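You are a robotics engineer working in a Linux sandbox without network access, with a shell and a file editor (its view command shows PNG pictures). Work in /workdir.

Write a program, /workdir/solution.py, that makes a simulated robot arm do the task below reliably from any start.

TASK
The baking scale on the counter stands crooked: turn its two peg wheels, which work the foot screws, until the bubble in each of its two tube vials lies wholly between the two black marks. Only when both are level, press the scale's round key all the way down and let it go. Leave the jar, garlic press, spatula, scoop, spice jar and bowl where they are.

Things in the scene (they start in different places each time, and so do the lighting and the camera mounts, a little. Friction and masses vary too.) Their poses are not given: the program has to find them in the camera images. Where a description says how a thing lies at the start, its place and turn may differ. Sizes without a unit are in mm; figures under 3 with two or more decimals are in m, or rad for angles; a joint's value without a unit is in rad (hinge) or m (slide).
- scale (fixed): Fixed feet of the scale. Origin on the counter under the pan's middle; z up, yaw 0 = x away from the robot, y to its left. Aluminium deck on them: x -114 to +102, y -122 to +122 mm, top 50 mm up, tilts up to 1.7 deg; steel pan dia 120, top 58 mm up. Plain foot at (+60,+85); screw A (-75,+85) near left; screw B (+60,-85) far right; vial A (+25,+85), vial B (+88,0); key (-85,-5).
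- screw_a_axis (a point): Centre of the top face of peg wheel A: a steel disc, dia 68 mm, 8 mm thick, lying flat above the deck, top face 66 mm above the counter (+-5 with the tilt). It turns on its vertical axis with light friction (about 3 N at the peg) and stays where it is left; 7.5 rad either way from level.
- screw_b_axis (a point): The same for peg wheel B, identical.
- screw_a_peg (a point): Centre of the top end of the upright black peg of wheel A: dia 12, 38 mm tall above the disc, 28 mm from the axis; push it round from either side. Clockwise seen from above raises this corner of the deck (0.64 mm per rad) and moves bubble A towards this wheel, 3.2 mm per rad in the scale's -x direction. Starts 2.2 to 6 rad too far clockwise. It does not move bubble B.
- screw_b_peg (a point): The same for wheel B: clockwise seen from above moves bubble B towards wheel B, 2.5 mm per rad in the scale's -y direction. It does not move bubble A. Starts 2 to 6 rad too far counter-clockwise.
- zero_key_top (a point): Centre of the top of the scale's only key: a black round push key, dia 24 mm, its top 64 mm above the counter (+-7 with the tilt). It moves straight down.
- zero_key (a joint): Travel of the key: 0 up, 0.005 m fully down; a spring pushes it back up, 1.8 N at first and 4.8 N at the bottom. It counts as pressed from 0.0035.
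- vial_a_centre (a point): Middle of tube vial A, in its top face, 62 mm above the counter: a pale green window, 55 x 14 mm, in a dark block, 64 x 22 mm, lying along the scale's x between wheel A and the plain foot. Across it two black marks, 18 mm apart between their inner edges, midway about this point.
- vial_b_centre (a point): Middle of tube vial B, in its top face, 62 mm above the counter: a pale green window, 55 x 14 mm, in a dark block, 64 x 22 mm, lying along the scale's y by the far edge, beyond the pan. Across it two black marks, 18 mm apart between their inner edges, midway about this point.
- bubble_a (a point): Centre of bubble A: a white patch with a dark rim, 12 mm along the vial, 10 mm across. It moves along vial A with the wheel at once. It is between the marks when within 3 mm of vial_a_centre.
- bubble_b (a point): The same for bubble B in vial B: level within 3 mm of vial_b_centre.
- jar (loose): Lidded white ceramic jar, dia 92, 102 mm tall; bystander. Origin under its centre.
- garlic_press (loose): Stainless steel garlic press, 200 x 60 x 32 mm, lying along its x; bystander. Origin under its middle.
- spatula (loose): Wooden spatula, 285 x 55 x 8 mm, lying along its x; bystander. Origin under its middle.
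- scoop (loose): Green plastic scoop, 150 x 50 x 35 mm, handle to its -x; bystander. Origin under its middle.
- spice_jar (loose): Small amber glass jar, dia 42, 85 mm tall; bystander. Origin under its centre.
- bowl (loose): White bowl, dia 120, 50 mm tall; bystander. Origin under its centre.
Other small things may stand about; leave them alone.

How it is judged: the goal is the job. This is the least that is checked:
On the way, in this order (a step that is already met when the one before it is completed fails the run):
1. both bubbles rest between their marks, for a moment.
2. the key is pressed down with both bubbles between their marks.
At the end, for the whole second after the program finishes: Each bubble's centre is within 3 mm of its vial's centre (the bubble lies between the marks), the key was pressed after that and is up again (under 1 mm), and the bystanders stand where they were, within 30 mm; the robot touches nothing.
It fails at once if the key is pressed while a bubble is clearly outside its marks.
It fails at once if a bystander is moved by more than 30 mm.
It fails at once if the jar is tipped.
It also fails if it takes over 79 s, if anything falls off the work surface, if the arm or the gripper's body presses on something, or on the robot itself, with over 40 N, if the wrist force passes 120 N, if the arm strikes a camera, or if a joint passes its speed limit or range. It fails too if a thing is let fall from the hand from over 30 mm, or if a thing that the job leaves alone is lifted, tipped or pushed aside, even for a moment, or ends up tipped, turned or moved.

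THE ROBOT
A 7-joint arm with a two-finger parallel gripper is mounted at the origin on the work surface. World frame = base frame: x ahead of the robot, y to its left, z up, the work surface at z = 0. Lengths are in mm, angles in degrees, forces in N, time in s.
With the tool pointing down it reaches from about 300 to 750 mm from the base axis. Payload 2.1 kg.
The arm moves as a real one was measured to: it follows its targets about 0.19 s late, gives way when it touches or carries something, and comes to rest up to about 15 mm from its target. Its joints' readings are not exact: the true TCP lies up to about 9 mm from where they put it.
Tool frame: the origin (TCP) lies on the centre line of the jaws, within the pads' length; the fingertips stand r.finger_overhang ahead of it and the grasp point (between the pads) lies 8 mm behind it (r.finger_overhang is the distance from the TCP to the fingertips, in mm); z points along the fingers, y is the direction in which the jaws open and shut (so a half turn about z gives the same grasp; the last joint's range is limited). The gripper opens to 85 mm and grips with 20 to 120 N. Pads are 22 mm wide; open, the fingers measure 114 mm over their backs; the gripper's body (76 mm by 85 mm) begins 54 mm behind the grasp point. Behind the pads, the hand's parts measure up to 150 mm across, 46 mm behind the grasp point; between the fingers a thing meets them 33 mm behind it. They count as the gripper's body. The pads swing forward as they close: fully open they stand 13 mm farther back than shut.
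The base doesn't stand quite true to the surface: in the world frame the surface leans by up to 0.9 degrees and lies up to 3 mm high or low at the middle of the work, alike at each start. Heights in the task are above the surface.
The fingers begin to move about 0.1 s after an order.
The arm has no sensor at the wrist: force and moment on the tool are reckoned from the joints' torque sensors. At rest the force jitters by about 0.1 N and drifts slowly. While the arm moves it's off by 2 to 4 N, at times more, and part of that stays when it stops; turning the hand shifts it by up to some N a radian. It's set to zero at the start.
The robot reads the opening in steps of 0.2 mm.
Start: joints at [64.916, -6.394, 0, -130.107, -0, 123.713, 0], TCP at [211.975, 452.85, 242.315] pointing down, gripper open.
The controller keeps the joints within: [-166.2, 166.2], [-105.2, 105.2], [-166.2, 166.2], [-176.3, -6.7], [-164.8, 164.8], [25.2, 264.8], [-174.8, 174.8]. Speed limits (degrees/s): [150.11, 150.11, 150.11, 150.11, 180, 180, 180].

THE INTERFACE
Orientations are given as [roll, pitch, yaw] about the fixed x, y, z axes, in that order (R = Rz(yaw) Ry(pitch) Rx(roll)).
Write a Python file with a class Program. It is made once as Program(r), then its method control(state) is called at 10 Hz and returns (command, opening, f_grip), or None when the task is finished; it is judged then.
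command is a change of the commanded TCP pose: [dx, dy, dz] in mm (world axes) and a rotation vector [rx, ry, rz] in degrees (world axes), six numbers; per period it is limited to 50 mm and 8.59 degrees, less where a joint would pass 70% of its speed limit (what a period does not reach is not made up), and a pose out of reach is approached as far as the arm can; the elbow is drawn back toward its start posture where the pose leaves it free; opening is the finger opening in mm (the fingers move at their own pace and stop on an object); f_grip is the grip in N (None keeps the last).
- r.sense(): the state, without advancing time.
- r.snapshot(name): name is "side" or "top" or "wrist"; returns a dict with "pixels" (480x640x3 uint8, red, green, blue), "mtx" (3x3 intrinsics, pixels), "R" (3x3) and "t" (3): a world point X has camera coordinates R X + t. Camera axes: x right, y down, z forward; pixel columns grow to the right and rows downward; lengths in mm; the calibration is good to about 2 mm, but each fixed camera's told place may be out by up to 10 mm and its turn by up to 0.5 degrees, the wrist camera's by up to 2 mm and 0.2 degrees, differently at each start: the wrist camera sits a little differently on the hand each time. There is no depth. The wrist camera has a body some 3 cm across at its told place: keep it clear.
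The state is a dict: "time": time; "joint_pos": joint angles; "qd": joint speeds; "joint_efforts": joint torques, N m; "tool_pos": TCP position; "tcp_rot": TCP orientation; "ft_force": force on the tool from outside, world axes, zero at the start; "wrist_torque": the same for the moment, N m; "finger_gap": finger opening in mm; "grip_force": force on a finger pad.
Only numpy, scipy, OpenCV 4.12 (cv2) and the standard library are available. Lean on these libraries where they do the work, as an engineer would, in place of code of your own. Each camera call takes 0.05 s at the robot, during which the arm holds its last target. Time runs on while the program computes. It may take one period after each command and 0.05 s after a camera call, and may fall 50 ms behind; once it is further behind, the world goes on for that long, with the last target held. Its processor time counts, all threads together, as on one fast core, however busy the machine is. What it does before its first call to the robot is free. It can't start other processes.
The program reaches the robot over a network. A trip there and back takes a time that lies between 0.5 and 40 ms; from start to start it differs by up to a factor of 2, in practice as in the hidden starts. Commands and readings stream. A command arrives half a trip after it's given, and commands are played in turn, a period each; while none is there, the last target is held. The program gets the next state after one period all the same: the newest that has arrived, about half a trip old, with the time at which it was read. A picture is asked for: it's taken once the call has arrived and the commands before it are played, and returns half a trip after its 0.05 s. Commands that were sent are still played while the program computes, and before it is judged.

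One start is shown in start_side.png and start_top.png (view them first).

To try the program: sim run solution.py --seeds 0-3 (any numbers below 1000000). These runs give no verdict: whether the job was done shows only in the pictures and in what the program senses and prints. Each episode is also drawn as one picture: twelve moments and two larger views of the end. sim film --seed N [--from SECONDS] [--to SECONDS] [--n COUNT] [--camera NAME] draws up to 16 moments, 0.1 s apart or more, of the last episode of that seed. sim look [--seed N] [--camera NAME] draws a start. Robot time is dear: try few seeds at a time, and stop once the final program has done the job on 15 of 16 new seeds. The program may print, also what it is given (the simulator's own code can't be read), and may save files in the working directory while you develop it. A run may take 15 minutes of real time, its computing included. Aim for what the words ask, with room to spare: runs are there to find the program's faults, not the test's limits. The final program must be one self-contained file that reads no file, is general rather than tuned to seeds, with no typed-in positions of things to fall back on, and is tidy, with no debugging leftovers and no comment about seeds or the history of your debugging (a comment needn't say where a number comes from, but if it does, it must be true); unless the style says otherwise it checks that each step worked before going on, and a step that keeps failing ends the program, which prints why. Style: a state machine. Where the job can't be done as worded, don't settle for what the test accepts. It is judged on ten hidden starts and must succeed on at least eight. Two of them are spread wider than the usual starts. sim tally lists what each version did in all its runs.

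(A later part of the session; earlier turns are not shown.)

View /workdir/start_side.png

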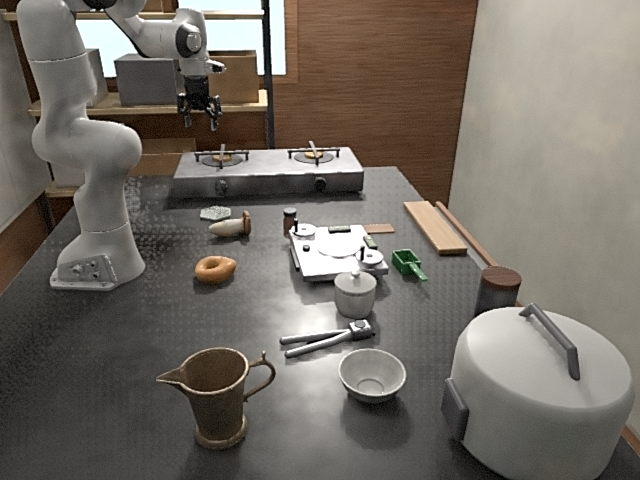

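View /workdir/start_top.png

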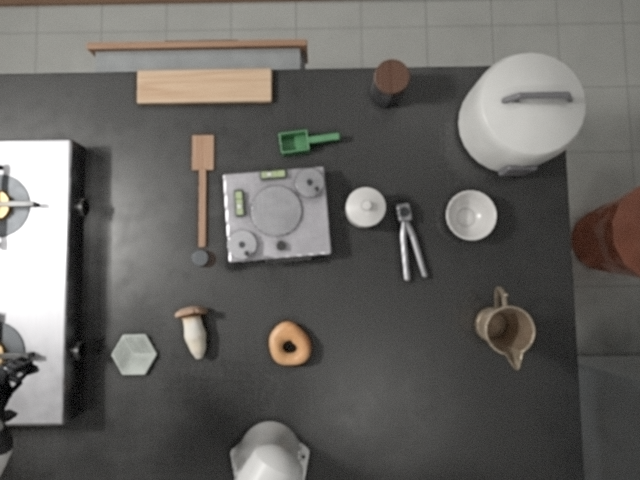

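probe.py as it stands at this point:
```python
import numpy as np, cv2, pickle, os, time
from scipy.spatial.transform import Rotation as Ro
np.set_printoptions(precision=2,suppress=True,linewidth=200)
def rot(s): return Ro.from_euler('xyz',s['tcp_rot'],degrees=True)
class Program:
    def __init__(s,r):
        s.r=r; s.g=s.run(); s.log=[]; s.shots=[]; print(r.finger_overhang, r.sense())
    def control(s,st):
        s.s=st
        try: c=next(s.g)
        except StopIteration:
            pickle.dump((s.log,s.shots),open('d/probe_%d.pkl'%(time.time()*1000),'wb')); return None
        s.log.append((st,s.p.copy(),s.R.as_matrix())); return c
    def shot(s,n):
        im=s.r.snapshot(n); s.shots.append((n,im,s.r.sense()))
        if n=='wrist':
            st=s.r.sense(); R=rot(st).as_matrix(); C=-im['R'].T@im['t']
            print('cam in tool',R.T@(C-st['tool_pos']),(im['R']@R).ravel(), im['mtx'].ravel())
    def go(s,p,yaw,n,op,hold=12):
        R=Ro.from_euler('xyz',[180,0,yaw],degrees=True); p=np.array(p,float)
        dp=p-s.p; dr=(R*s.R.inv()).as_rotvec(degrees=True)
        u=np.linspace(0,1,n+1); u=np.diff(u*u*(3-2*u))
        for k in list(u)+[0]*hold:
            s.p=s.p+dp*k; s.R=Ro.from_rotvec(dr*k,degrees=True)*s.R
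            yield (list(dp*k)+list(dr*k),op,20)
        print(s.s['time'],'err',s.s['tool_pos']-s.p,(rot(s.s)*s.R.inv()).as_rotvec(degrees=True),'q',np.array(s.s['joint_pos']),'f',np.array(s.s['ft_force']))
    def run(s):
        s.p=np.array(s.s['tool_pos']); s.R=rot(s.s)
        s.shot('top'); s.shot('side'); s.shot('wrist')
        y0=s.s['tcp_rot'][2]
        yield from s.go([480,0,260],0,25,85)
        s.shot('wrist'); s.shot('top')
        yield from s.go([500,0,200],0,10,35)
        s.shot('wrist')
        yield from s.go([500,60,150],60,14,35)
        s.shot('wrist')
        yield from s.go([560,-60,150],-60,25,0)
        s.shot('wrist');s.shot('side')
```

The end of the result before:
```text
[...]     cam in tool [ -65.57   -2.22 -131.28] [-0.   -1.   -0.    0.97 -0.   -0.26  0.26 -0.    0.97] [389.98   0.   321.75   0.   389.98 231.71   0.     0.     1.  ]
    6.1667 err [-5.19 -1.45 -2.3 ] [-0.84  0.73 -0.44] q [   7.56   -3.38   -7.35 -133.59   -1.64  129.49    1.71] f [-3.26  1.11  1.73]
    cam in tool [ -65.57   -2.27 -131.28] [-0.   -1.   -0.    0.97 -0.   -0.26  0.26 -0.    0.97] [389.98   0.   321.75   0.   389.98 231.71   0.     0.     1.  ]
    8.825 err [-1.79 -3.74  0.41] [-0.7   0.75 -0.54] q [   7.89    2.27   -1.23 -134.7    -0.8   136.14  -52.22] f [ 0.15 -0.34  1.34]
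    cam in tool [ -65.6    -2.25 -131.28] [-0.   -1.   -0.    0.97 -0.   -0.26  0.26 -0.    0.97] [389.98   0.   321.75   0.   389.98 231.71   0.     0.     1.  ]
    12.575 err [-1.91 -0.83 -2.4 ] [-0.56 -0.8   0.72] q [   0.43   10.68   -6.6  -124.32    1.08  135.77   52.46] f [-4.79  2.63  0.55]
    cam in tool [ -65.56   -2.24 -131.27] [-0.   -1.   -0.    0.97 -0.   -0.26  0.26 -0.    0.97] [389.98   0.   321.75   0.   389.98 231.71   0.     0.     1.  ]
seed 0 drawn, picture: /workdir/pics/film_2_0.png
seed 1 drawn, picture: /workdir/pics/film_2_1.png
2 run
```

```bash
cd /workdir; ls d; python3 -c "
import cv2,numpy as np,pickle,glob
np.set_printoptions(precision=2,suppress=True,linewidth=200)
rows=[]
for f in sorted(glob.glob('d/probe*')):
  log,sh=pickle.load(open(f,'rb'))
  for n,im,s in sh[:2]: print(n,im['mtx'].ravel(),-im['R'].T@im['t'],im['R'].ravel())
  rows.append(np.vstack([np.hstack([sh[i][1]['pixels'][...,::-1] for i in p]) for p in ((3,5),(6,7))]))
  cv2.imwrite('m%d.png'%len(rows),rows[-1])
for st,p,R in log[::2]: print(round(st['time'],2),p,st['tool_pos']-p,st['ft_force'],st['finger_gap'])
"
```

View /workdir/m1.png

View /workdir/m2.png

```text
probe_1799214336120.pkl
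probe_1799214336832.pkl
top [494.49   0.   314.01   0.   494.49 238.07   0.     0.     1.  ] [ 392.89 -107.18 1242.51] [-0.02 -1.    0.01 -1.    0.02 -0.09  0.09 -0.01 -1.  ]
side [477.27   0.   312.75   0.   477.27 246.67   0.     0.     1.  ] [  378.69 -1110.38   648.1 ] [ 0.99 -0.14 -0.03 -0.09 -0.49 -0.87  0.11  0.86 -0.5 ]
top [494.49   0.   314.01   0.   494.49 238.07   0.     0.     1.  ] [ 415.25 -119.44 1224.64] [-0.01 -1.    0.01 -1.    0.01 -0.08  0.08 -0.01 -1.  ]
side [477.27   0.   312.75   0.   477.27 246.67   0.     0.     1.  ] [  378.93 -1124.45   633.34] [ 0.99 -0.12  0.   -0.06 -0.48 -0.88  0.11  0.87 -0.48]
0.0 [213.1  450.48 241.19] [-1.25  2.11 -0.09] [0. 0. 0.] 85.491
0.37 [222.51 434.6  241.85] [-10.62  17.94  -0.79] [-0.28 -0.02  0.05] 85.077
0.57 [239.74 405.52 243.07] [-22.88  41.99  -4.28] [-1.07  1.4  -0.97] 85.077
0.77 [263.15 366.01 244.72] [-30.02  61.81  -8.26] [-1.32  1.81  0.15] 85.077
0.97 [291.09 318.86 246.69] [-34.4   75.24  -8.34] [-0.05  1.31 -1.21] 85.077
1.17 [321.91 266.83 248.86] [-36.73  82.88  -7.39] [-0.    0.89 -0.17] 85.077
1.37 [353.97 212.73 251.12] [-37.55  85.87  -7.09] [ 0.69  1.18 -1.24] 85.077
1.57 [385.61 159.31 253.35] [-37.51  84.06  -6.9 ] [ 0.57  0.15 -0.84] 85.077
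1.77 [415.2  109.37 255.43] [-36.43  78.35  -6.64] [ 2.31 -0.4  -1.03] 85.077
1.97 [441.08  65.69 257.26] [-37.74  68.32  -7.56] [ 2.67 -0.69 -0.85] 85.077
2.17 [461.6   31.05 258.7 ] [-34.71  56.13  -4.21] [ 2.59 -1.49 -0.45] 85.077
2.37 [475.13   8.23 259.66] [-26.03  38.93  -2.85] [ 2.43 -3.1  -1.29] 85.077
2.57 [480.   0. 260.] [-13.33  16.81  -3.03] [ 3.85 -2.54 -0.2 ] 85.077
2.77 [480.   0. 260.] [-2.8   0.55 -3.65] [ 3.09 -2.65 -0.74] 85.077
2.97 [480.   0. 260.] [ 0.29 -2.48 -4.21] [ 3.35 -2.64 -0.17] 85.077
3.17 [480.   0. 260.] [ 0.3  -0.9  -3.79] [ 4.02 -3.12 -1.11] 85.077
3.37 [480.   0. 260.] [ 0.21 -0.78 -3.29] [ 3.4  -3.56 -0.55] 85.077
3.57 [480.   0. 260.] [ 0.16 -0.92 -3.21] [ 2.81 -2.92 -0.42] 85.077
3.77 [480.   0. 260.] [ 0.11 -0.86 -3.27] [ 2.84 -3.04 -0.82] 85.077
4.08 [482.08   0.   253.76] [-2.03 -0.92  2.93] [ 2.72 -2.85 -0.58] 85.077
4.28 [487.04   0.   238.88] [-7.27 -0.93 16.27] [ 3.4  -2.93 -0.46] 59.82299999999999
4.48 [492.96   0.   221.12] [-13.98  -1.    25.44] [ 2.82 -2.62  1.11] 34.983
4.68 [497.92   0.   206.24] [-13.59  -1.01  24.84] [ 2.59 -3.09  0.09] 34.983
4.88 [500.  -0. 200.] [-9.54 -1.1  13.03] [ 3.01 -2.84 -0.28] 34.983
5.08 [500.  -0. 200.] [-6.05 -1.27  0.31] [ 3.11 -3.14 -0.03] 34.983
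5.28 [500.  -0. 200.] [-5.37 -1.38 -2.55] [ 2.21 -3.73  0.77] 34.983
5.48 [500.  -0. 200.] [-5.22 -1.46 -2.44] [ 2.38 -3.48  0.54] 34.983
5.68 [500.  -0. 200.] [-5.2  -1.46 -2.39] [ 2.37 -3.62  0.44] 34.983
5.88 [500.  -0. 200.] [-5.19 -1.44 -2.35] [ 2.44 -3.51  0.38] 34.983
6.08 [500.  -0. 200.] [-5.19 -1.44 -2.32] [ 2.41 -3.39  0.22] 34.983
6.34 [500.     3.32 197.23] [-5.18 -4.79  0.49] [ 2.63 -3.4   0.13] 34.983
6.54 [500.    11.9  190.09] [ -4.95 -12.1    7.7 ] [ 2.6  -3.54  0.03] 34.983
6.74 [500.    23.62 180.32] [ -3.68 -17.77  15.25] [ 1.8  -2.85  0.15] 34.983
6.94 [500.    36.38 169.68] [ -2.37 -20.94  17.77] [ 2.18 -2.64  0.27] 34.983
7.14 [500.    48.1  159.91] [ -2.08 -21.55  16.26] [ 1.73 -0.82  0.1 ] 34.983
7.34 [500.    56.68 152.77] [ -2.01 -18.16  12.69] [ 1.12 -1.21 -0.24] 34.983
7.54 [500.  60. 150.] [ -1.98 -10.99   6.78] [ 0.73  0.37 -0.58] 34.983
7.74 [500.  60. 150.] [-1.87 -5.16  1.51] [ 0.53  0.76 -0.66] 34.983
7.94 [500.  60. 150.] [-1.8  -4.29  0.38] [ 0.68 -0.14 -0.04] 34.983
8.14 [500.  60. 150.] [-1.73 -4.27  0.41] [0.68 0.14 0.27] 34.983
8.34 [500.  60. 150.] [-1.74 -4.2   0.4 ] [ 0.43 -0.13  0.54] 34.983
8.54 [500.  60. 150.] [-1.76 -4.    0.41] [0.54 0.   0.41] 34.983
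8.74 [500.  60. 150.] [-1.77 -3.83  0.41] [ 0.38 -0.12  0.33] 34.983
9.0 [501.09  57.82 150.  ] [-2.89 -1.46  0.41] [ 0.26 -0.21  0.33] 34.983
9.2 [504.12  51.77 150.  ] [-5.89  4.95  0.43] [ 0.3  -0.48  0.59] 7.866
9.4 [508.71  42.58 150.  ] [-10.    12.3    0.51] [-0.21  0.19 -0.77] 0.0
9.6 [514.5  31.  150. ] [-14.39  16.26   0.31] [ 0.37 -0.21 -0.15] 0.0
9.8 [521.12  17.76 150.  ] [-16.97  18.35   0.39] [1.83 0.04 0.15] 0.0
10.0 [528.2   3.6 150. ] [-17.49  19.93   0.49] [ 1.2  -0.89 -1.18] 0.0
10.2 [535.37 -10.75 150.  ] [-17.21  20.56   0.25] [ 1.6  -1.97 -1.5 ] 0.0
10.4 [542.27 -24.54 150.  ] [-16.26  20.06  -0.06] [ 3.4  -1.92 -0.32] 0.0
10.6 [548.52 -37.04 150.  ] [-14.64  18.49  -0.4 ] [ 3.05 -4.14 -0.08] 0.0
10.8 [553.76 -47.52 150.  ] [-12.38  15.84  -0.83] [ 3.03 -4.89 -0.28] 0.0
11.0 [557.62 -55.23 150.  ] [-9.52 12.11 -1.34] [ 2.55 -5.44 -1.31] 0.0
11.2 [559.72 -59.44 150.  ] [-6.57  7.38 -1.82] [ 1.66 -6.02 -1.16] 0.0
11.4 [560. -60. 150.] [-3.62  2.15 -2.04] [ 1.78 -6.5  -0.37] 0.0
11.6 [560. -60. 150.] [-2.24 -0.74 -2.19] [ 1.67 -6.28 -0.04] 0.0
11.8 [560. -60. 150.] [-2.13 -1.85 -2.19] [ 2.42 -6.54 -0.32] 0.0
12.0 [560. -60. 150.] [-2.08 -1.73 -2.23] [ 2.61 -6.78 -0.75] 0.0
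12.2 [560. -60. 150.] [-2.02 -1.35 -2.31] [ 2.53 -6.82 -0.8 ] 0.0
12.4 [560. -60. 150.] [-1.96 -1.08 -2.35] [ 1.87 -6.65 -0.49] 0.0
```

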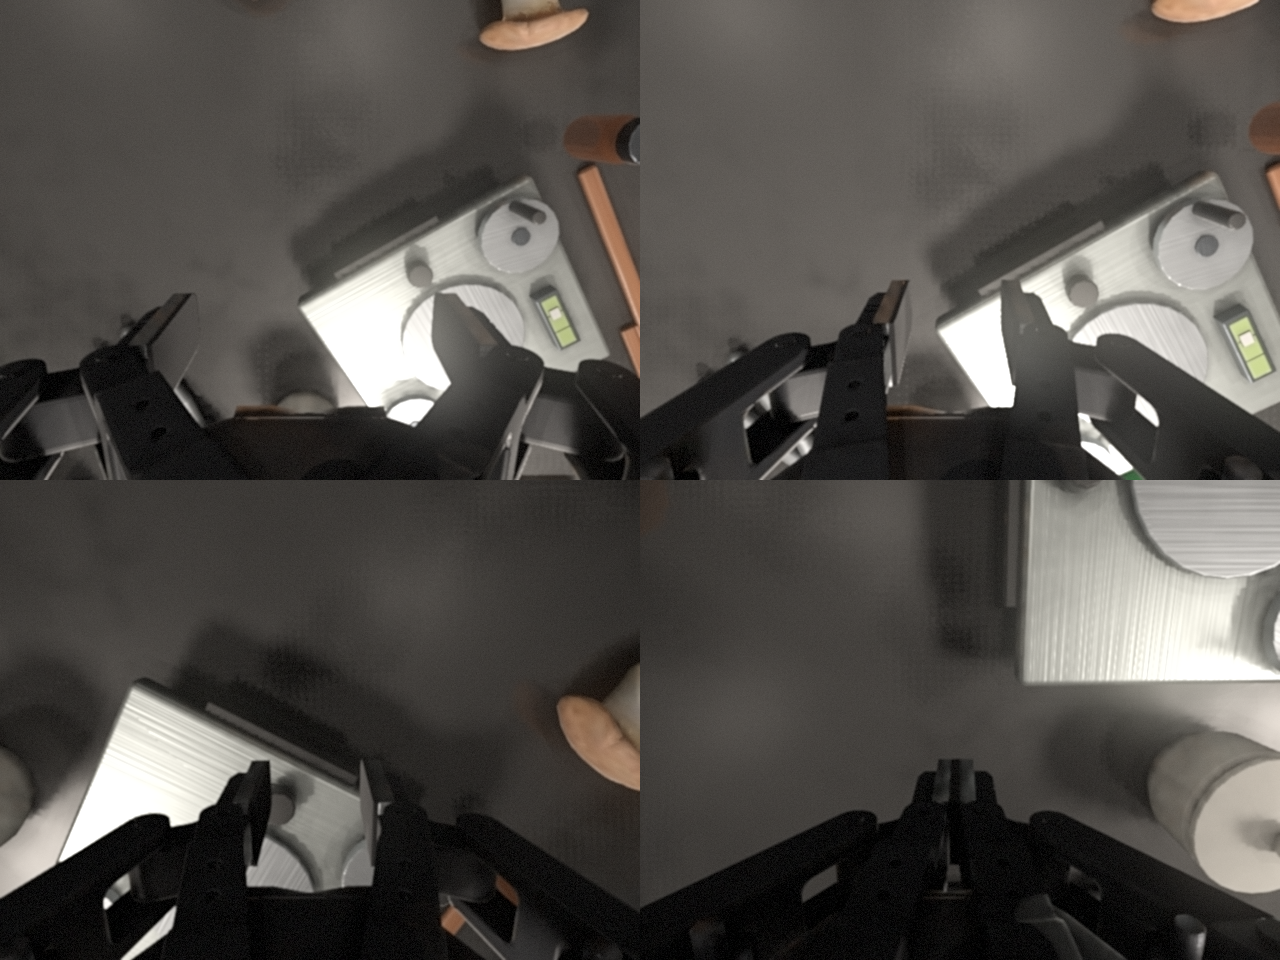

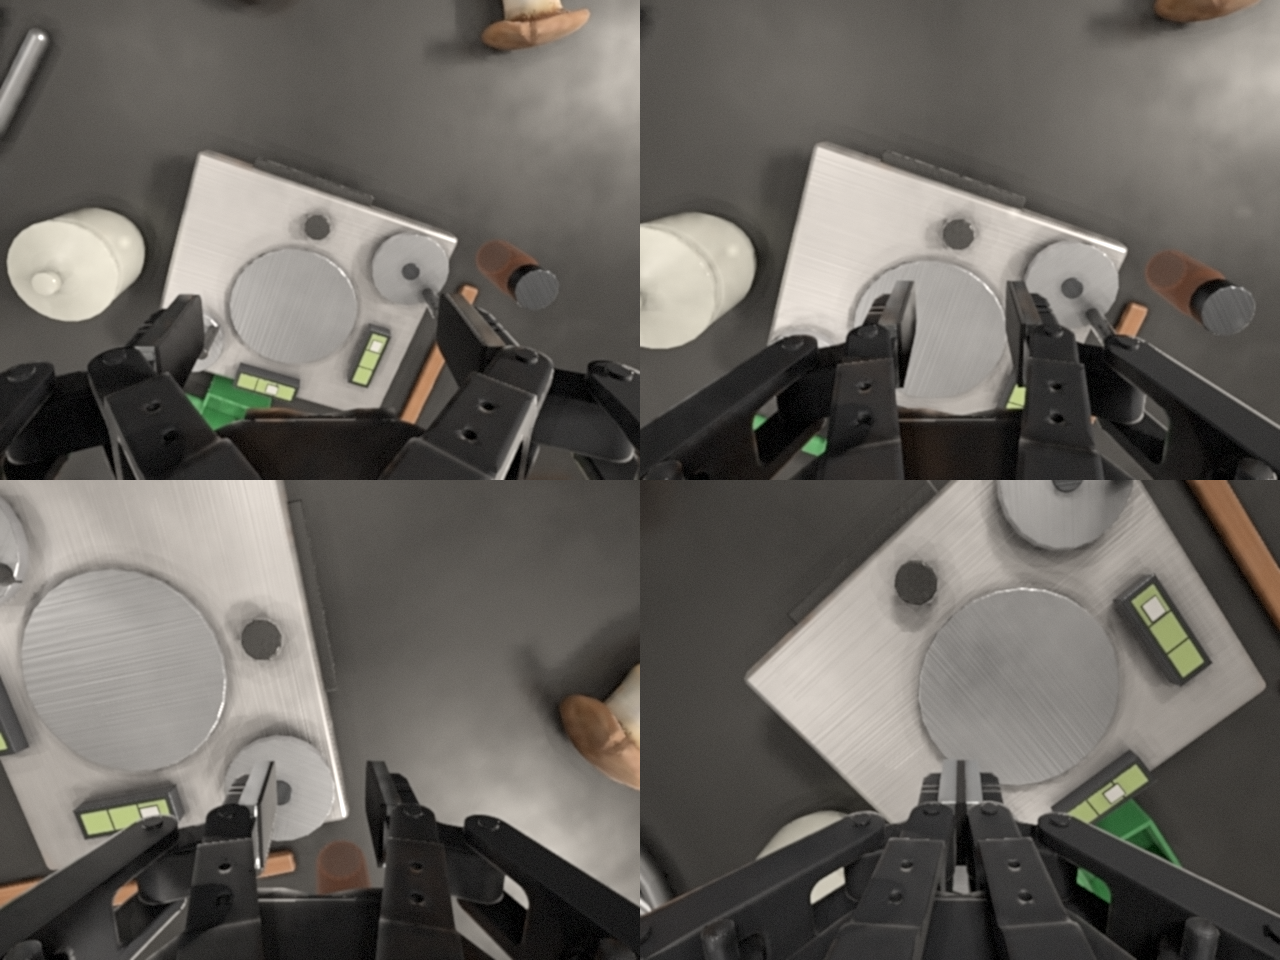

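```bash
cd /workdir; for s in 6 7 8 9 10 11 12 13 14 15 16 17; do sim look --seed $s --camera top >/dev/null; done; python3 -c "
import cv2,numpy as np
ids=list(range(1,7))+list(range(9,21))
im=[cv2.imread(f'pics/look_{i}.png')[90:310,120:400] for i in ids]
m=np.vstack([np.hstack(im[i:i+6]) for i in (0,6,12)])
f=m.astype(float); g=(np.minimum(f[...,1]-f[...,0], 3*(f[...,1]-f[...,2])+10))
cv2.imwrite('m.png',np.vstack([m,np.repeat(np.clip(g*4,0,255)[...,None],3,2).astype(np.uint8)]))
a=cv2.imread('pics/look_1.png');print(a[176:190,236],a[145,296],a[145,286])
a=cv2.imread('m2.png');print(a[632,1165],a[607,1154],a[830,1140], a[619,1160])
a=cv2.imread('m1.png');print(a[355,1255],a[338,1246])
"
```

View /workdir/m.png

```text
[[151 190 180]
 [148 188 178]
 [139 179 169]
 [139 180 170]
 [151 192 182]
 [155 196 186]
 [155 196 186]
 [154 194 184]
 [151 187 178]
 [148 180 172]
 [131 157 151]
 [114 135 131]
 [107 124 121]
 [103 117 114]] [ 70 102  67] [52 81 49]
[107 164 154] [178 187 194] [ 75 118  72] [ 81 116 111]
[153 213 203] [230 241 249]
```

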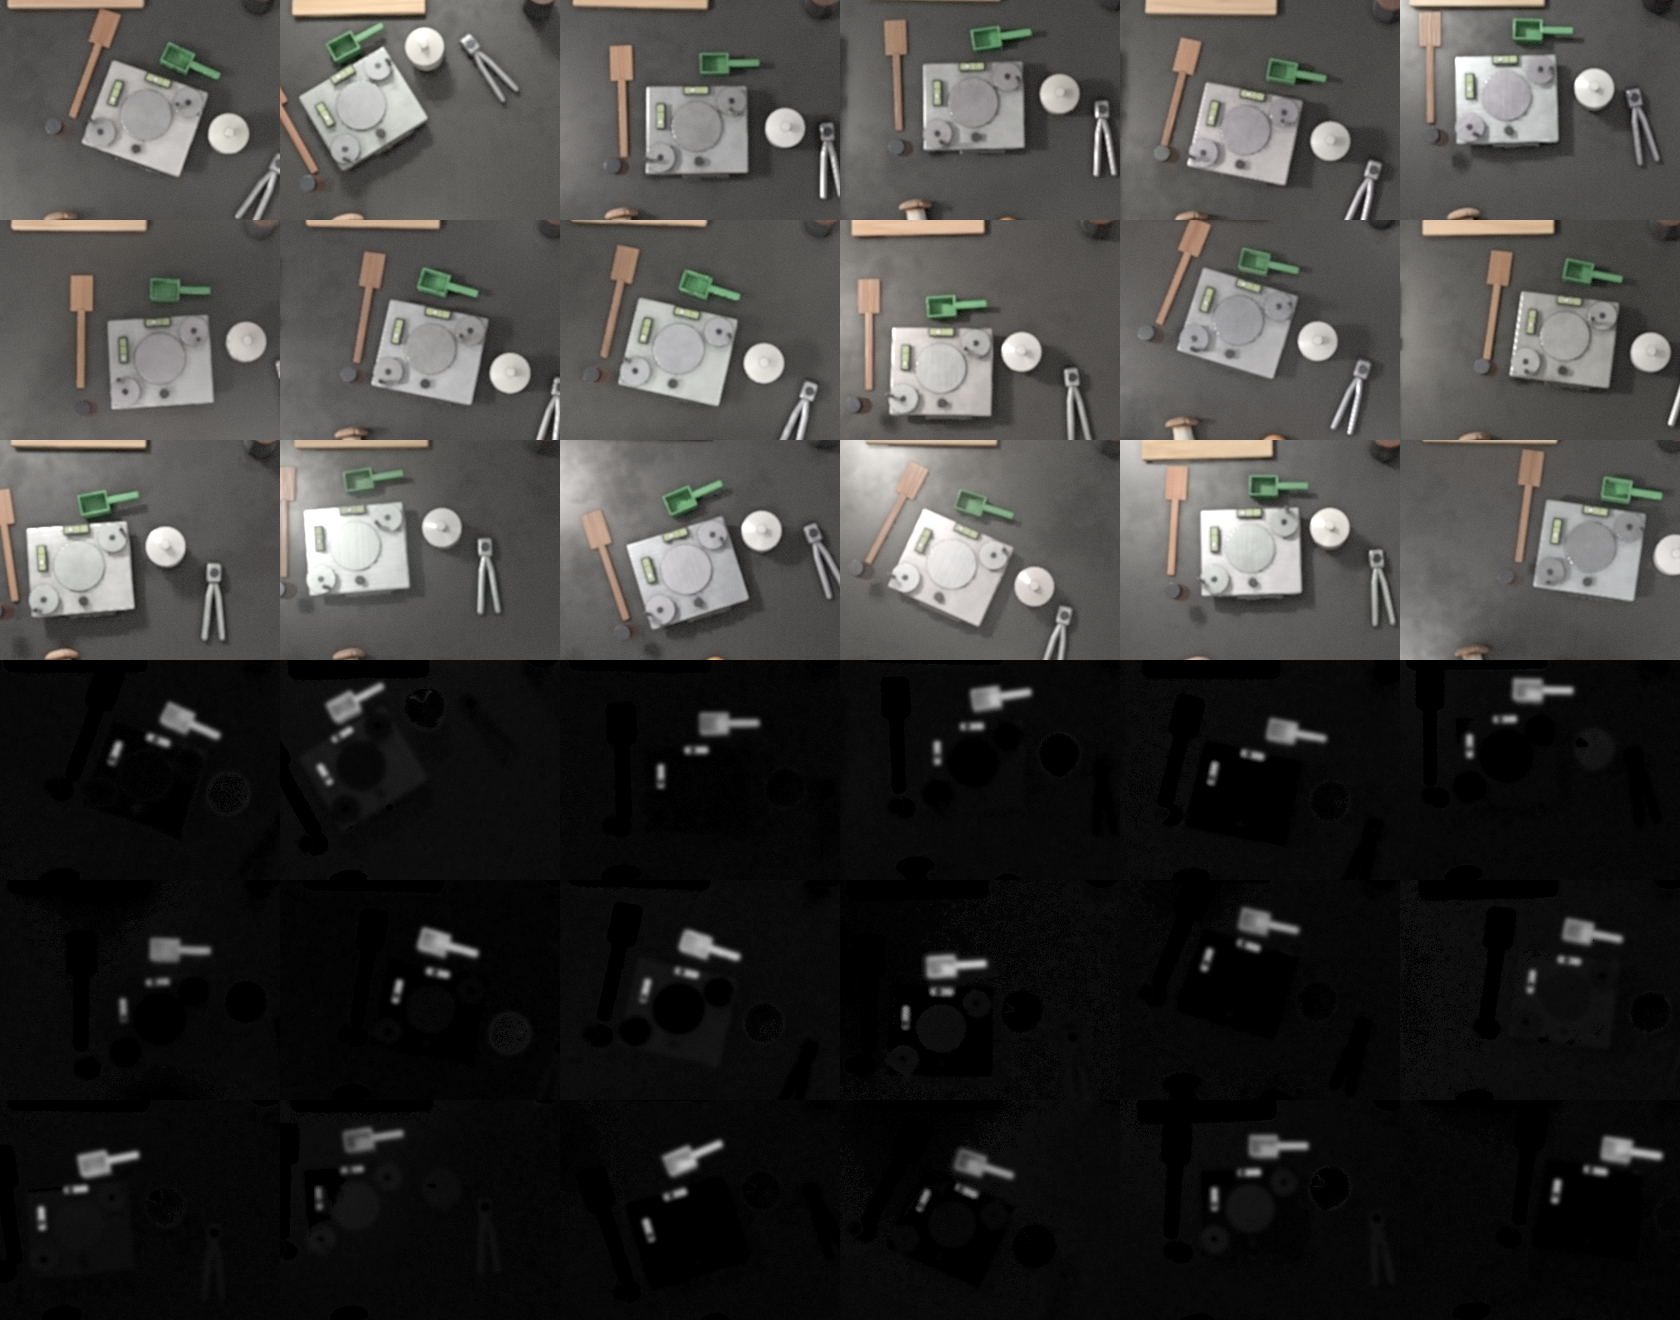

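```bash
cd /workdir; cat > vis0.py <<'E'
import cv2, numpy as np
def rot2(a): return np.array([[np.cos(a),-np.sin(a)],[np.sin(a),np.cos(a)]])
def project(shot,P):
    c=np.asarray(P,float)@shot['R'].T+shot['t']; u=c@shot['mtx'].T
    return u[...,:2]/u[...,2:]
def rectify(shot,img,origin,yaw,xs,ys):
    step=xs[1]-xs[0]; R=rot2(yaw)
    o=np.r_[origin[:2]+R@[xs[0],ys[0]],origin[2]]
    M=np.c_[np.r_[R[:,0]*step,0],np.r_[R[:,1]*step,0],o]
    H=shot['mtx']@(shot['R']@M+np.outer(shot['t'],[0,0,1]))
    return cv2.warpPerspective(img,H,(len(xs),len(ys)),flags=cv2.INTER_LINEAR|cv2.WARP_INVERSE_MAP,borderMode=cv2.BORDER_REPLICATE)
def lime(px):
    r,g,b=cv2.split(px.astype(np.float32))
    return np.clip(g-b-1.5*np.abs(g-r-4),0,30)
def locate(shot):
    step=4.; xs=np.arange(150,1000,step); ys=np.arange(-500,500,step)
    o=np.array([0,0,58.])
    px=shot['pixels']
    L=rectify(shot,lime(px),o,0,xs,ys); G=rectify(shot,px.astype(np.float32).mean(2),o,0,xs,ys)
    g=np.arange(-160,161,step); X,Y=np.meshgrid(g,g); best=(-1,)
    for yaw in np.radians(np.arange(-75,76,3)):
        x=np.cos(yaw)*X+np.sin(yaw)*Y; y=-np.sin(yaw)*X+np.cos(yaw)*Y
        v=((abs(x-25)<27.5)&(abs(y-85)<7))|((abs(x-88)<7)&(abs(y)<27.5))
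        d=(abs(x+6)<108)&(abs(y)<122)
        s=cv2.matchTemplate(L,v.astype(np.float32),cv2.TM_CCOEFF_NORMED).clip(0)*cv2.matchTemplate(G,d.astype(np.float32),cv2.TM_CCOEFF_NORMED).clip(0)
        _,m,_,(i,j)=cv2.minMaxLoc(s)
        if m>best[0]: best=(m,xs[i]+160,ys[j]+160,yaw)
    return best
E
python3 - <<'E'
from vis0 import *
import pickle,glob,time
log,sh=pickle.load(open(sorted(glob.glob('d/probe*'))[0],'rb'))
s=dict(sh[0][1]); cv2.setNumThreads(1)
for i in list(range(1,7))+list(range(9,21)):
    s['pixels']=cv2.imread(f'pics/look_{i}.png')[...,::-1]; t=time.time(); b=locate(s); print(i,np.round(b[:3],2),round(np.degrees(b[3])),project(s,[b[1],b[2],58]).round(),round(time.time()-t,2))
E
python3 - <<'E'
p=open('/workdir/probe.py').read()
p=p[:p.index('    def run(s):')].replace("print('cam in","0 and print('cam in").replace("; print(r.finger_overhang, r.sense())","").replace('d/probe_','d/col_')+'''    def run(s):
        s.p=np.array(s.s['tool_pos']); s.R=rot(s.s)
        s.shot('top'); m,x,y,a=locate(s.shots[0][1]); print(m,x,y,np.degrees(a))
        h=a+np.radians(38); c=np.array([x,y])+rot2(h)@[57,0]
        yield from s.go([*c,235],np.degrees(h),22,85,6)
        s.shot('wrist')
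        c=np.array([x,y])+rot2(h)@[75,-40]
        yield from s.go([*c,270],np.degrees(h),8,85,5)
        s.shot('wrist')
'''
open('/workdir/col.py','w').write(open('/workdir/vis0.py').read()+p)
E
```

```text
1 [  0.67 582.     4.  ] -21 [264. 203.] 0.08
2 [5.70e-01 6.06e+02 1.56e+02] 30 [201. 195.] 0.07
3 [  0.67 550.    24.  ] 0 [256. 217.] 0.07
4 [  0.67 610.    32.  ] 3 [252. 192.] 0.07
5 [  0.73 542.    52.  ] -12 [244. 220.] 0.08
6 [6.2e-01 6.3e+02 9.6e+01] 3 [226. 184.] 0.07
9 [  0.72 522.   -32.  ] 3 [279. 228.] 0.07
10 [  0.69 546.    -8.  ] -12 [269. 218.] 0.07
11 [  0.65 546.    68.  ] -12 [238. 219.] 0.07
12 [  0.66 502.   112.  ] -3 [219. 237.] 0.07
13 [  0.66 618.    68.  ] -18 [237. 189.] 0.07
14 [  0.72 574.   -44.  ] -9 [284. 206.] 0.07
15 [  0.69 558.   164.  ] 3 [198. 214.] 0.07
16 [5.60e-01 6.06e+02 1.72e+02] 6 [194. 195.] 0.07
17 [  0.66 546.    52.  ] 15 [244. 218.] 0.07
18 [  0.7 558.   84. ] -24 [231. 214.] 0.08
19 [  0.6 594.   40. ] 0 [249. 199.] 0.07
20 [   0.67  598.   -104.  ] -9 [309. 196.] 0.07
```

```bash
cd /workdir; sim run col.py --seeds 0,1,5,9,13,15,16,17 2>&1 | grep -v drawn; python3 -c "
import cv2,numpy as np,pickle,glob
im=[pickle.load(open(f,'rb'))[1][1][1]['pixels'][...,::-1][:400] for f in sorted(glob.glob('d/col*'))]
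im+= [im[0]*0]*(9-len(im))
cv2.imwrite('m.png',np.vstack([np.hstack(im[i:i+3]) for i in (0,3,6)]))"
```

View /workdir/m.png

```text
seed 0: ran (5.63 s, 0.05 s of it while the program computed)
  peaks (forces smoothed over 0.04 s; joint_speed as a share of its limit): {'wrist_N': 1.13, 'joint_speed': 0.26}
  printed:
    0.6886716485023499 586.0 -20.0 -21.0
    2.9083 err [ 0.27  0.7  -4.  ] [-0.11 -0.96  0.09] q [  17.46   18.05  -19.66 -101.5     6.77  119.35  -21.63] f [ 2.64 -2.64 -0.52]
    4.2667 err [-0.38  3.04 -3.34] [ 0.53 -0.99 -0.49] q [  7.35  21.33 -12.34 -90.57   5.47 112.31 -22.68] f [ 2.79 -1.36 -0.31]
seed 1: ran (5.61 s, 0.05 s of it while the program computed)
  peaks (forces smoothed over 0.04 s; joint_speed as a share of its limit): {'wrist_N': 0.94, 'joint_speed': 0.22}
  printed:
    0.5695497393608093 606.0 156.0 29.999999999999996
    2.9 err [-0.67  0.54 -3.24] [ 0.21 -0.87 -0.46] q [ 29.74  21.13 -12.94 -96.14   5.15 117.57 -52.22] f [-0.49  0.78 -0.65]
    4.2583 err [-1.43  2.35 -3.42] [ 0.85 -0.58 -0.59] q [ 23.38  27.96  -7.76 -80.1    4.51 108.59 -52.28] f [-0.23  0.74 -0.6 ]
seed 5: ran (5.64 s, 0.06 s of it while the program computed)
  peaks (forces smoothed over 0.04 s; joint_speed as a share of its limit): {'wrist_N': 1.07, 'joint_speed': 0.27}
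  printed:
    0.6237268447875977 622.0 76.0 3.0000000000000004
    2.9167 err [-0.26  1.26 -3.53] [ 0.24 -0.91 -0.21] q [ 22.8   23.91 -15.47 -92.35   7.03 116.25 -35.21] f [ 0.94 -0.82  0.01]
    4.2833 err [-0.88  2.58 -3.34] [ 0.66 -0.76 -0.5 ] q [ 14.58  29.76  -9.2  -77.39   5.37 107.6  -35.49] f [ 0.55 -1.2   0.17]
seed 9: ran (5.62 s, 0.06 s of it while the program computed)
  peaks (forces smoothed over 0.04 s; joint_speed as a share of its limit): {'wrist_N': 0.85, 'joint_speed': 0.14}
  printed:
    0.6595653891563416 518.0 104.0 -3.0000000000000004
    2.9083 err [-0.05 -0.9  -3.33] [-0.32 -1.1  -0.21] q [  29.83    7.23  -16.62 -115.63    1.79  123.55  -22.41] f [-0.77 -0.36 -0.77]
    4.2667 err [-0.55 -0.64 -3.29] [-0.3  -1.06 -0.52] q [  21.48   10.66  -11.34 -105.53    1.79  116.96  -24.93] f [-0.86 -0.7  -1.19]
seed 13: ran (5.63 s, 0.06 s of it while the program computed)
  peaks (forces smoothed over 0.04 s; joint_speed as a share of its limit): {'wrist_N': 0.95, 'joint_speed': 0.26}
  printed:
    0.555218517780304 610.0 172.0 6.000000000000001
    2.9167 err [-0.52  0.63 -3.17] [ 0.23 -0.9  -0.27] q [ 28.57  25.52 -12.7  -89.52   5.96 115.3  -29.13] f [1.65 0.87 0.41]
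    4.275 err [-1.16  2.27 -3.26] [ 0.71 -0.66 -0.56] q [ 21.37  31.45  -7.68 -74.57   4.72 106.56 -29.92] f [0.88 1.05 1.03]
seed 15: ran (5.63 s, 0.07 s of it while the program computed)
  peaks (forces smoothed over 0.04 s; joint_speed as a share of its limit): {'wrist_N': 0.94, 'joint_speed': 0.18}
  printed:
    0.701248049736023 546.0 96.0 -24.000000000000004
    2.925 err [-0.1  -0.66 -3.47] [-0.31 -1.05  0.07] q [  26.2    12.48  -16.78 -108.77    3.64  121.67   -6.13] f [ 0.3  -1.75  0.71]
    4.2833 err [-0.94  2.7  -3.29] [ 0.61 -0.92 -0.69] q [  17.28   14.22  -11.42 -100.68    3.64  115.57   -8.63] f [-0.94 -1.15  0.29]
seed 16: ran (5.65 s, 0.07 s of it while the program computed)
  peaks (forces smoothed over 0.04 s; joint_speed as a share of its limit): {'wrist_N': 1.09, 'joint_speed': 0.26}
  printed:
    0.6017867922782898 606.0 36.0 0.0
    2.925 err [-0.08  1.06 -3.7 ] [ 0.1  -0.94 -0.18] q [ 21.45  20.38 -17.24 -97.81   6.74 118.13 -35.69] f [-0.75 -0.46 -0.76]
    4.2833 err [-0.77  2.8  -3.37] [ 0.67 -0.85 -0.51] q [ 12.58  25.53 -10.47 -84.09   5.44 110.05 -36.18] f [-1.86 -0.31 -0.43]
seed 17: ran (5.65 s, 0.07 s of it while the program computed)
  peaks (forces smoothed over 0.04 s; joint_speed as a share of its limit): {'wrist_N': 1.24, 'joint_speed': 0.27}
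  printed:
    0.6845227479934692 578.0 -88.0 -9.0
    2.925 err [ 0.53  1.06 -4.29] [-0.12 -0.92 -0.09] q [  14.73   16.59  -22.09 -103.87    7.11  120.05  -38.91] f [0.59 0.63 0.77]
    4.2833 err [-0.14  3.23 -3.49] [ 0.54 -1.01 -0.46] q [  4.04  21.09 -13.53 -91.05   5.97 112.43 -39.35] f [ 1.34 -0.07  0.83]
8 run
```

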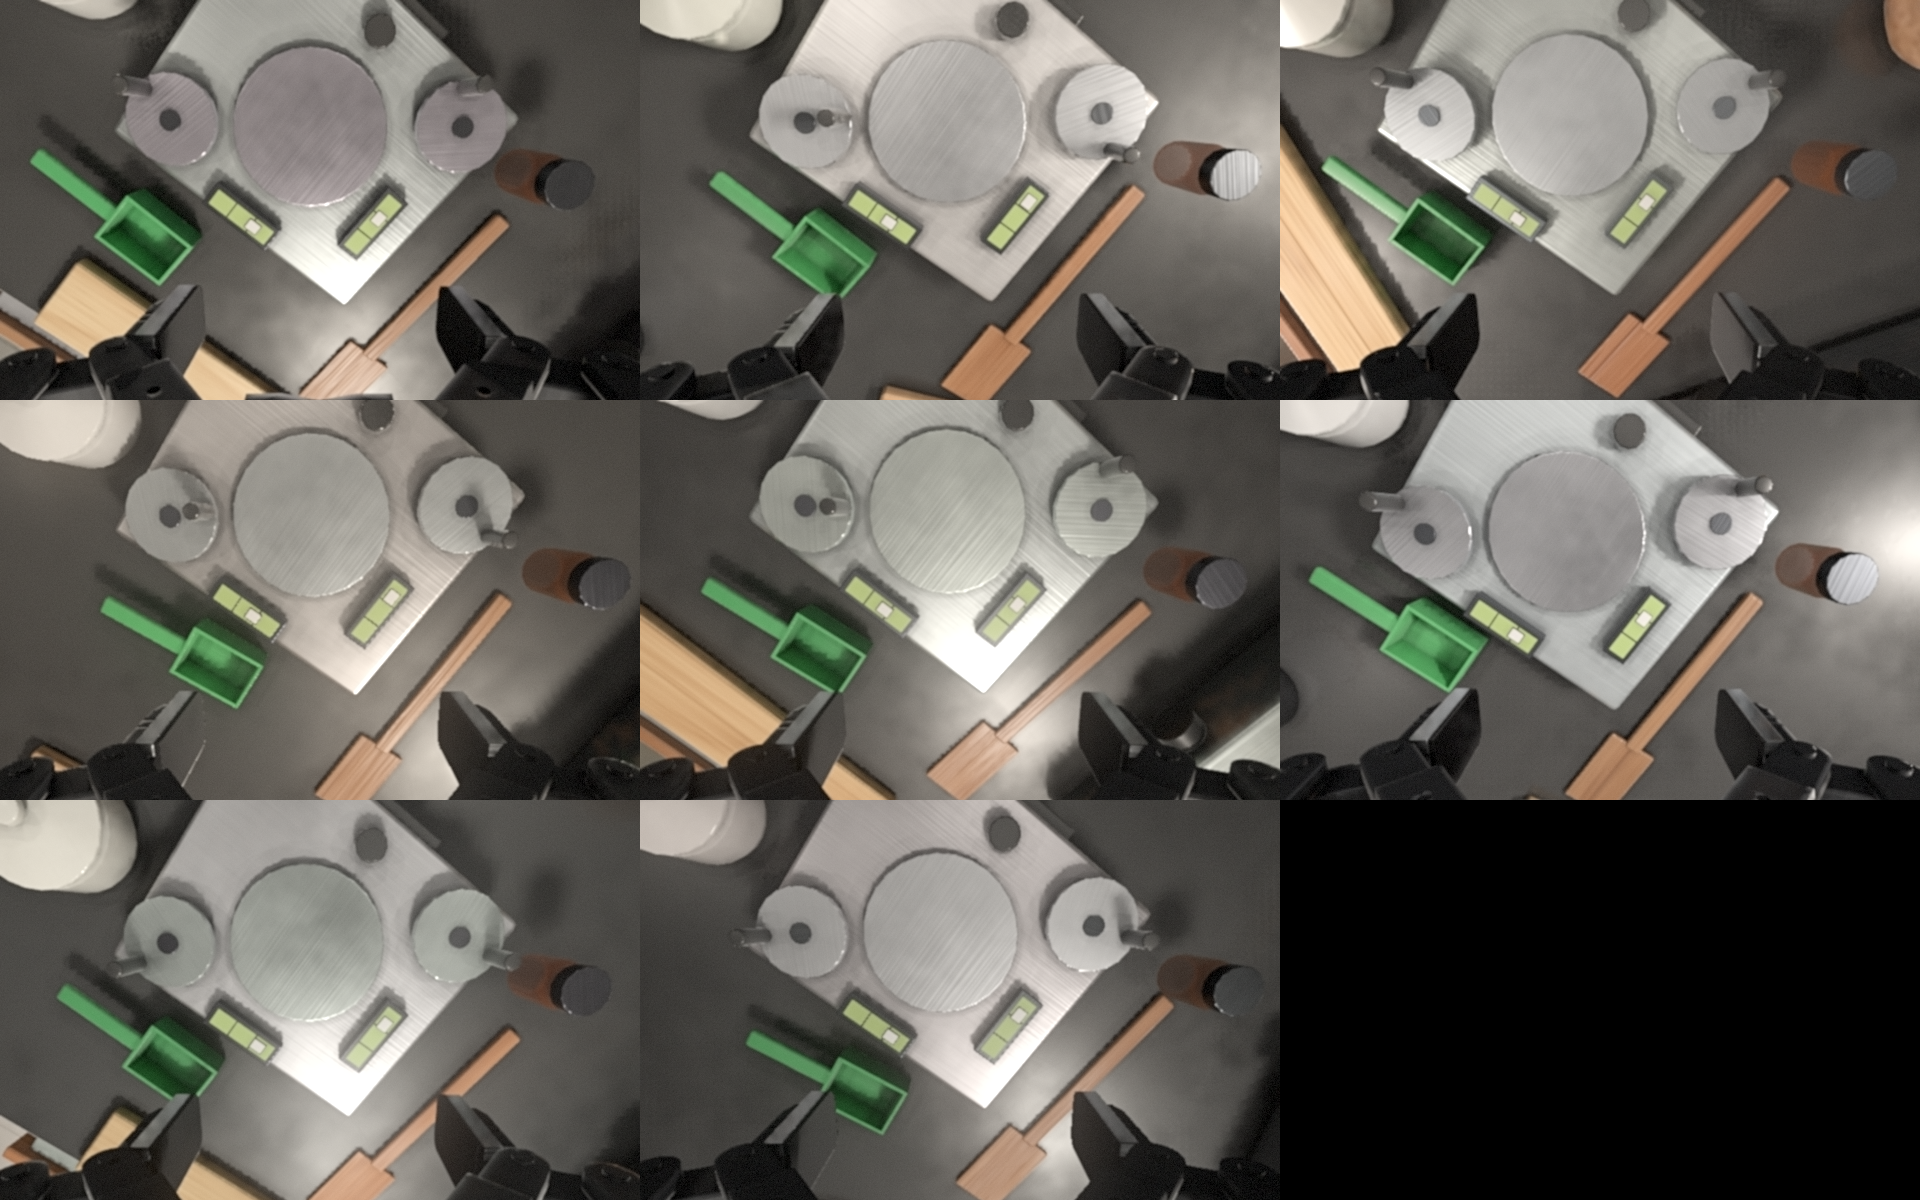

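```bash
cd /workdir; cat > z.py <<'E'
from vis0 import *
import pickle,glob
rows=[]
for f in sorted(glob.glob('d/col*')):
    sh=pickle.load(open(f,'rb'))[1]; m,x,y,a=locate(sh[0][1]); row=[]
    for k in (1,2):
        s=sh[k][1]
        for c in ((-75,85),(60,-85)):
            g=np.arange(-70,70,.6)
            row.append(rectify(s,s['pixels'],np.array([x,y,66]),a,g+c[0],g+c[1]))
    s=sh[1][1];g=np.arange(-46.6,46.6,.4)[:233]; g=np.arange(len(row[0]))*.4-47
    for c in ((25,85),(88,0)): row.append(rectify(s,s['pixels'],np.array([x,y,62]),a,g+c[0],g+c[1]))
    rows.append(np.hstack(row))
cv2.imwrite('m.png',np.vstack(rows)[...,::-1])
E
python3 z.py
```

View /workdir/m.png

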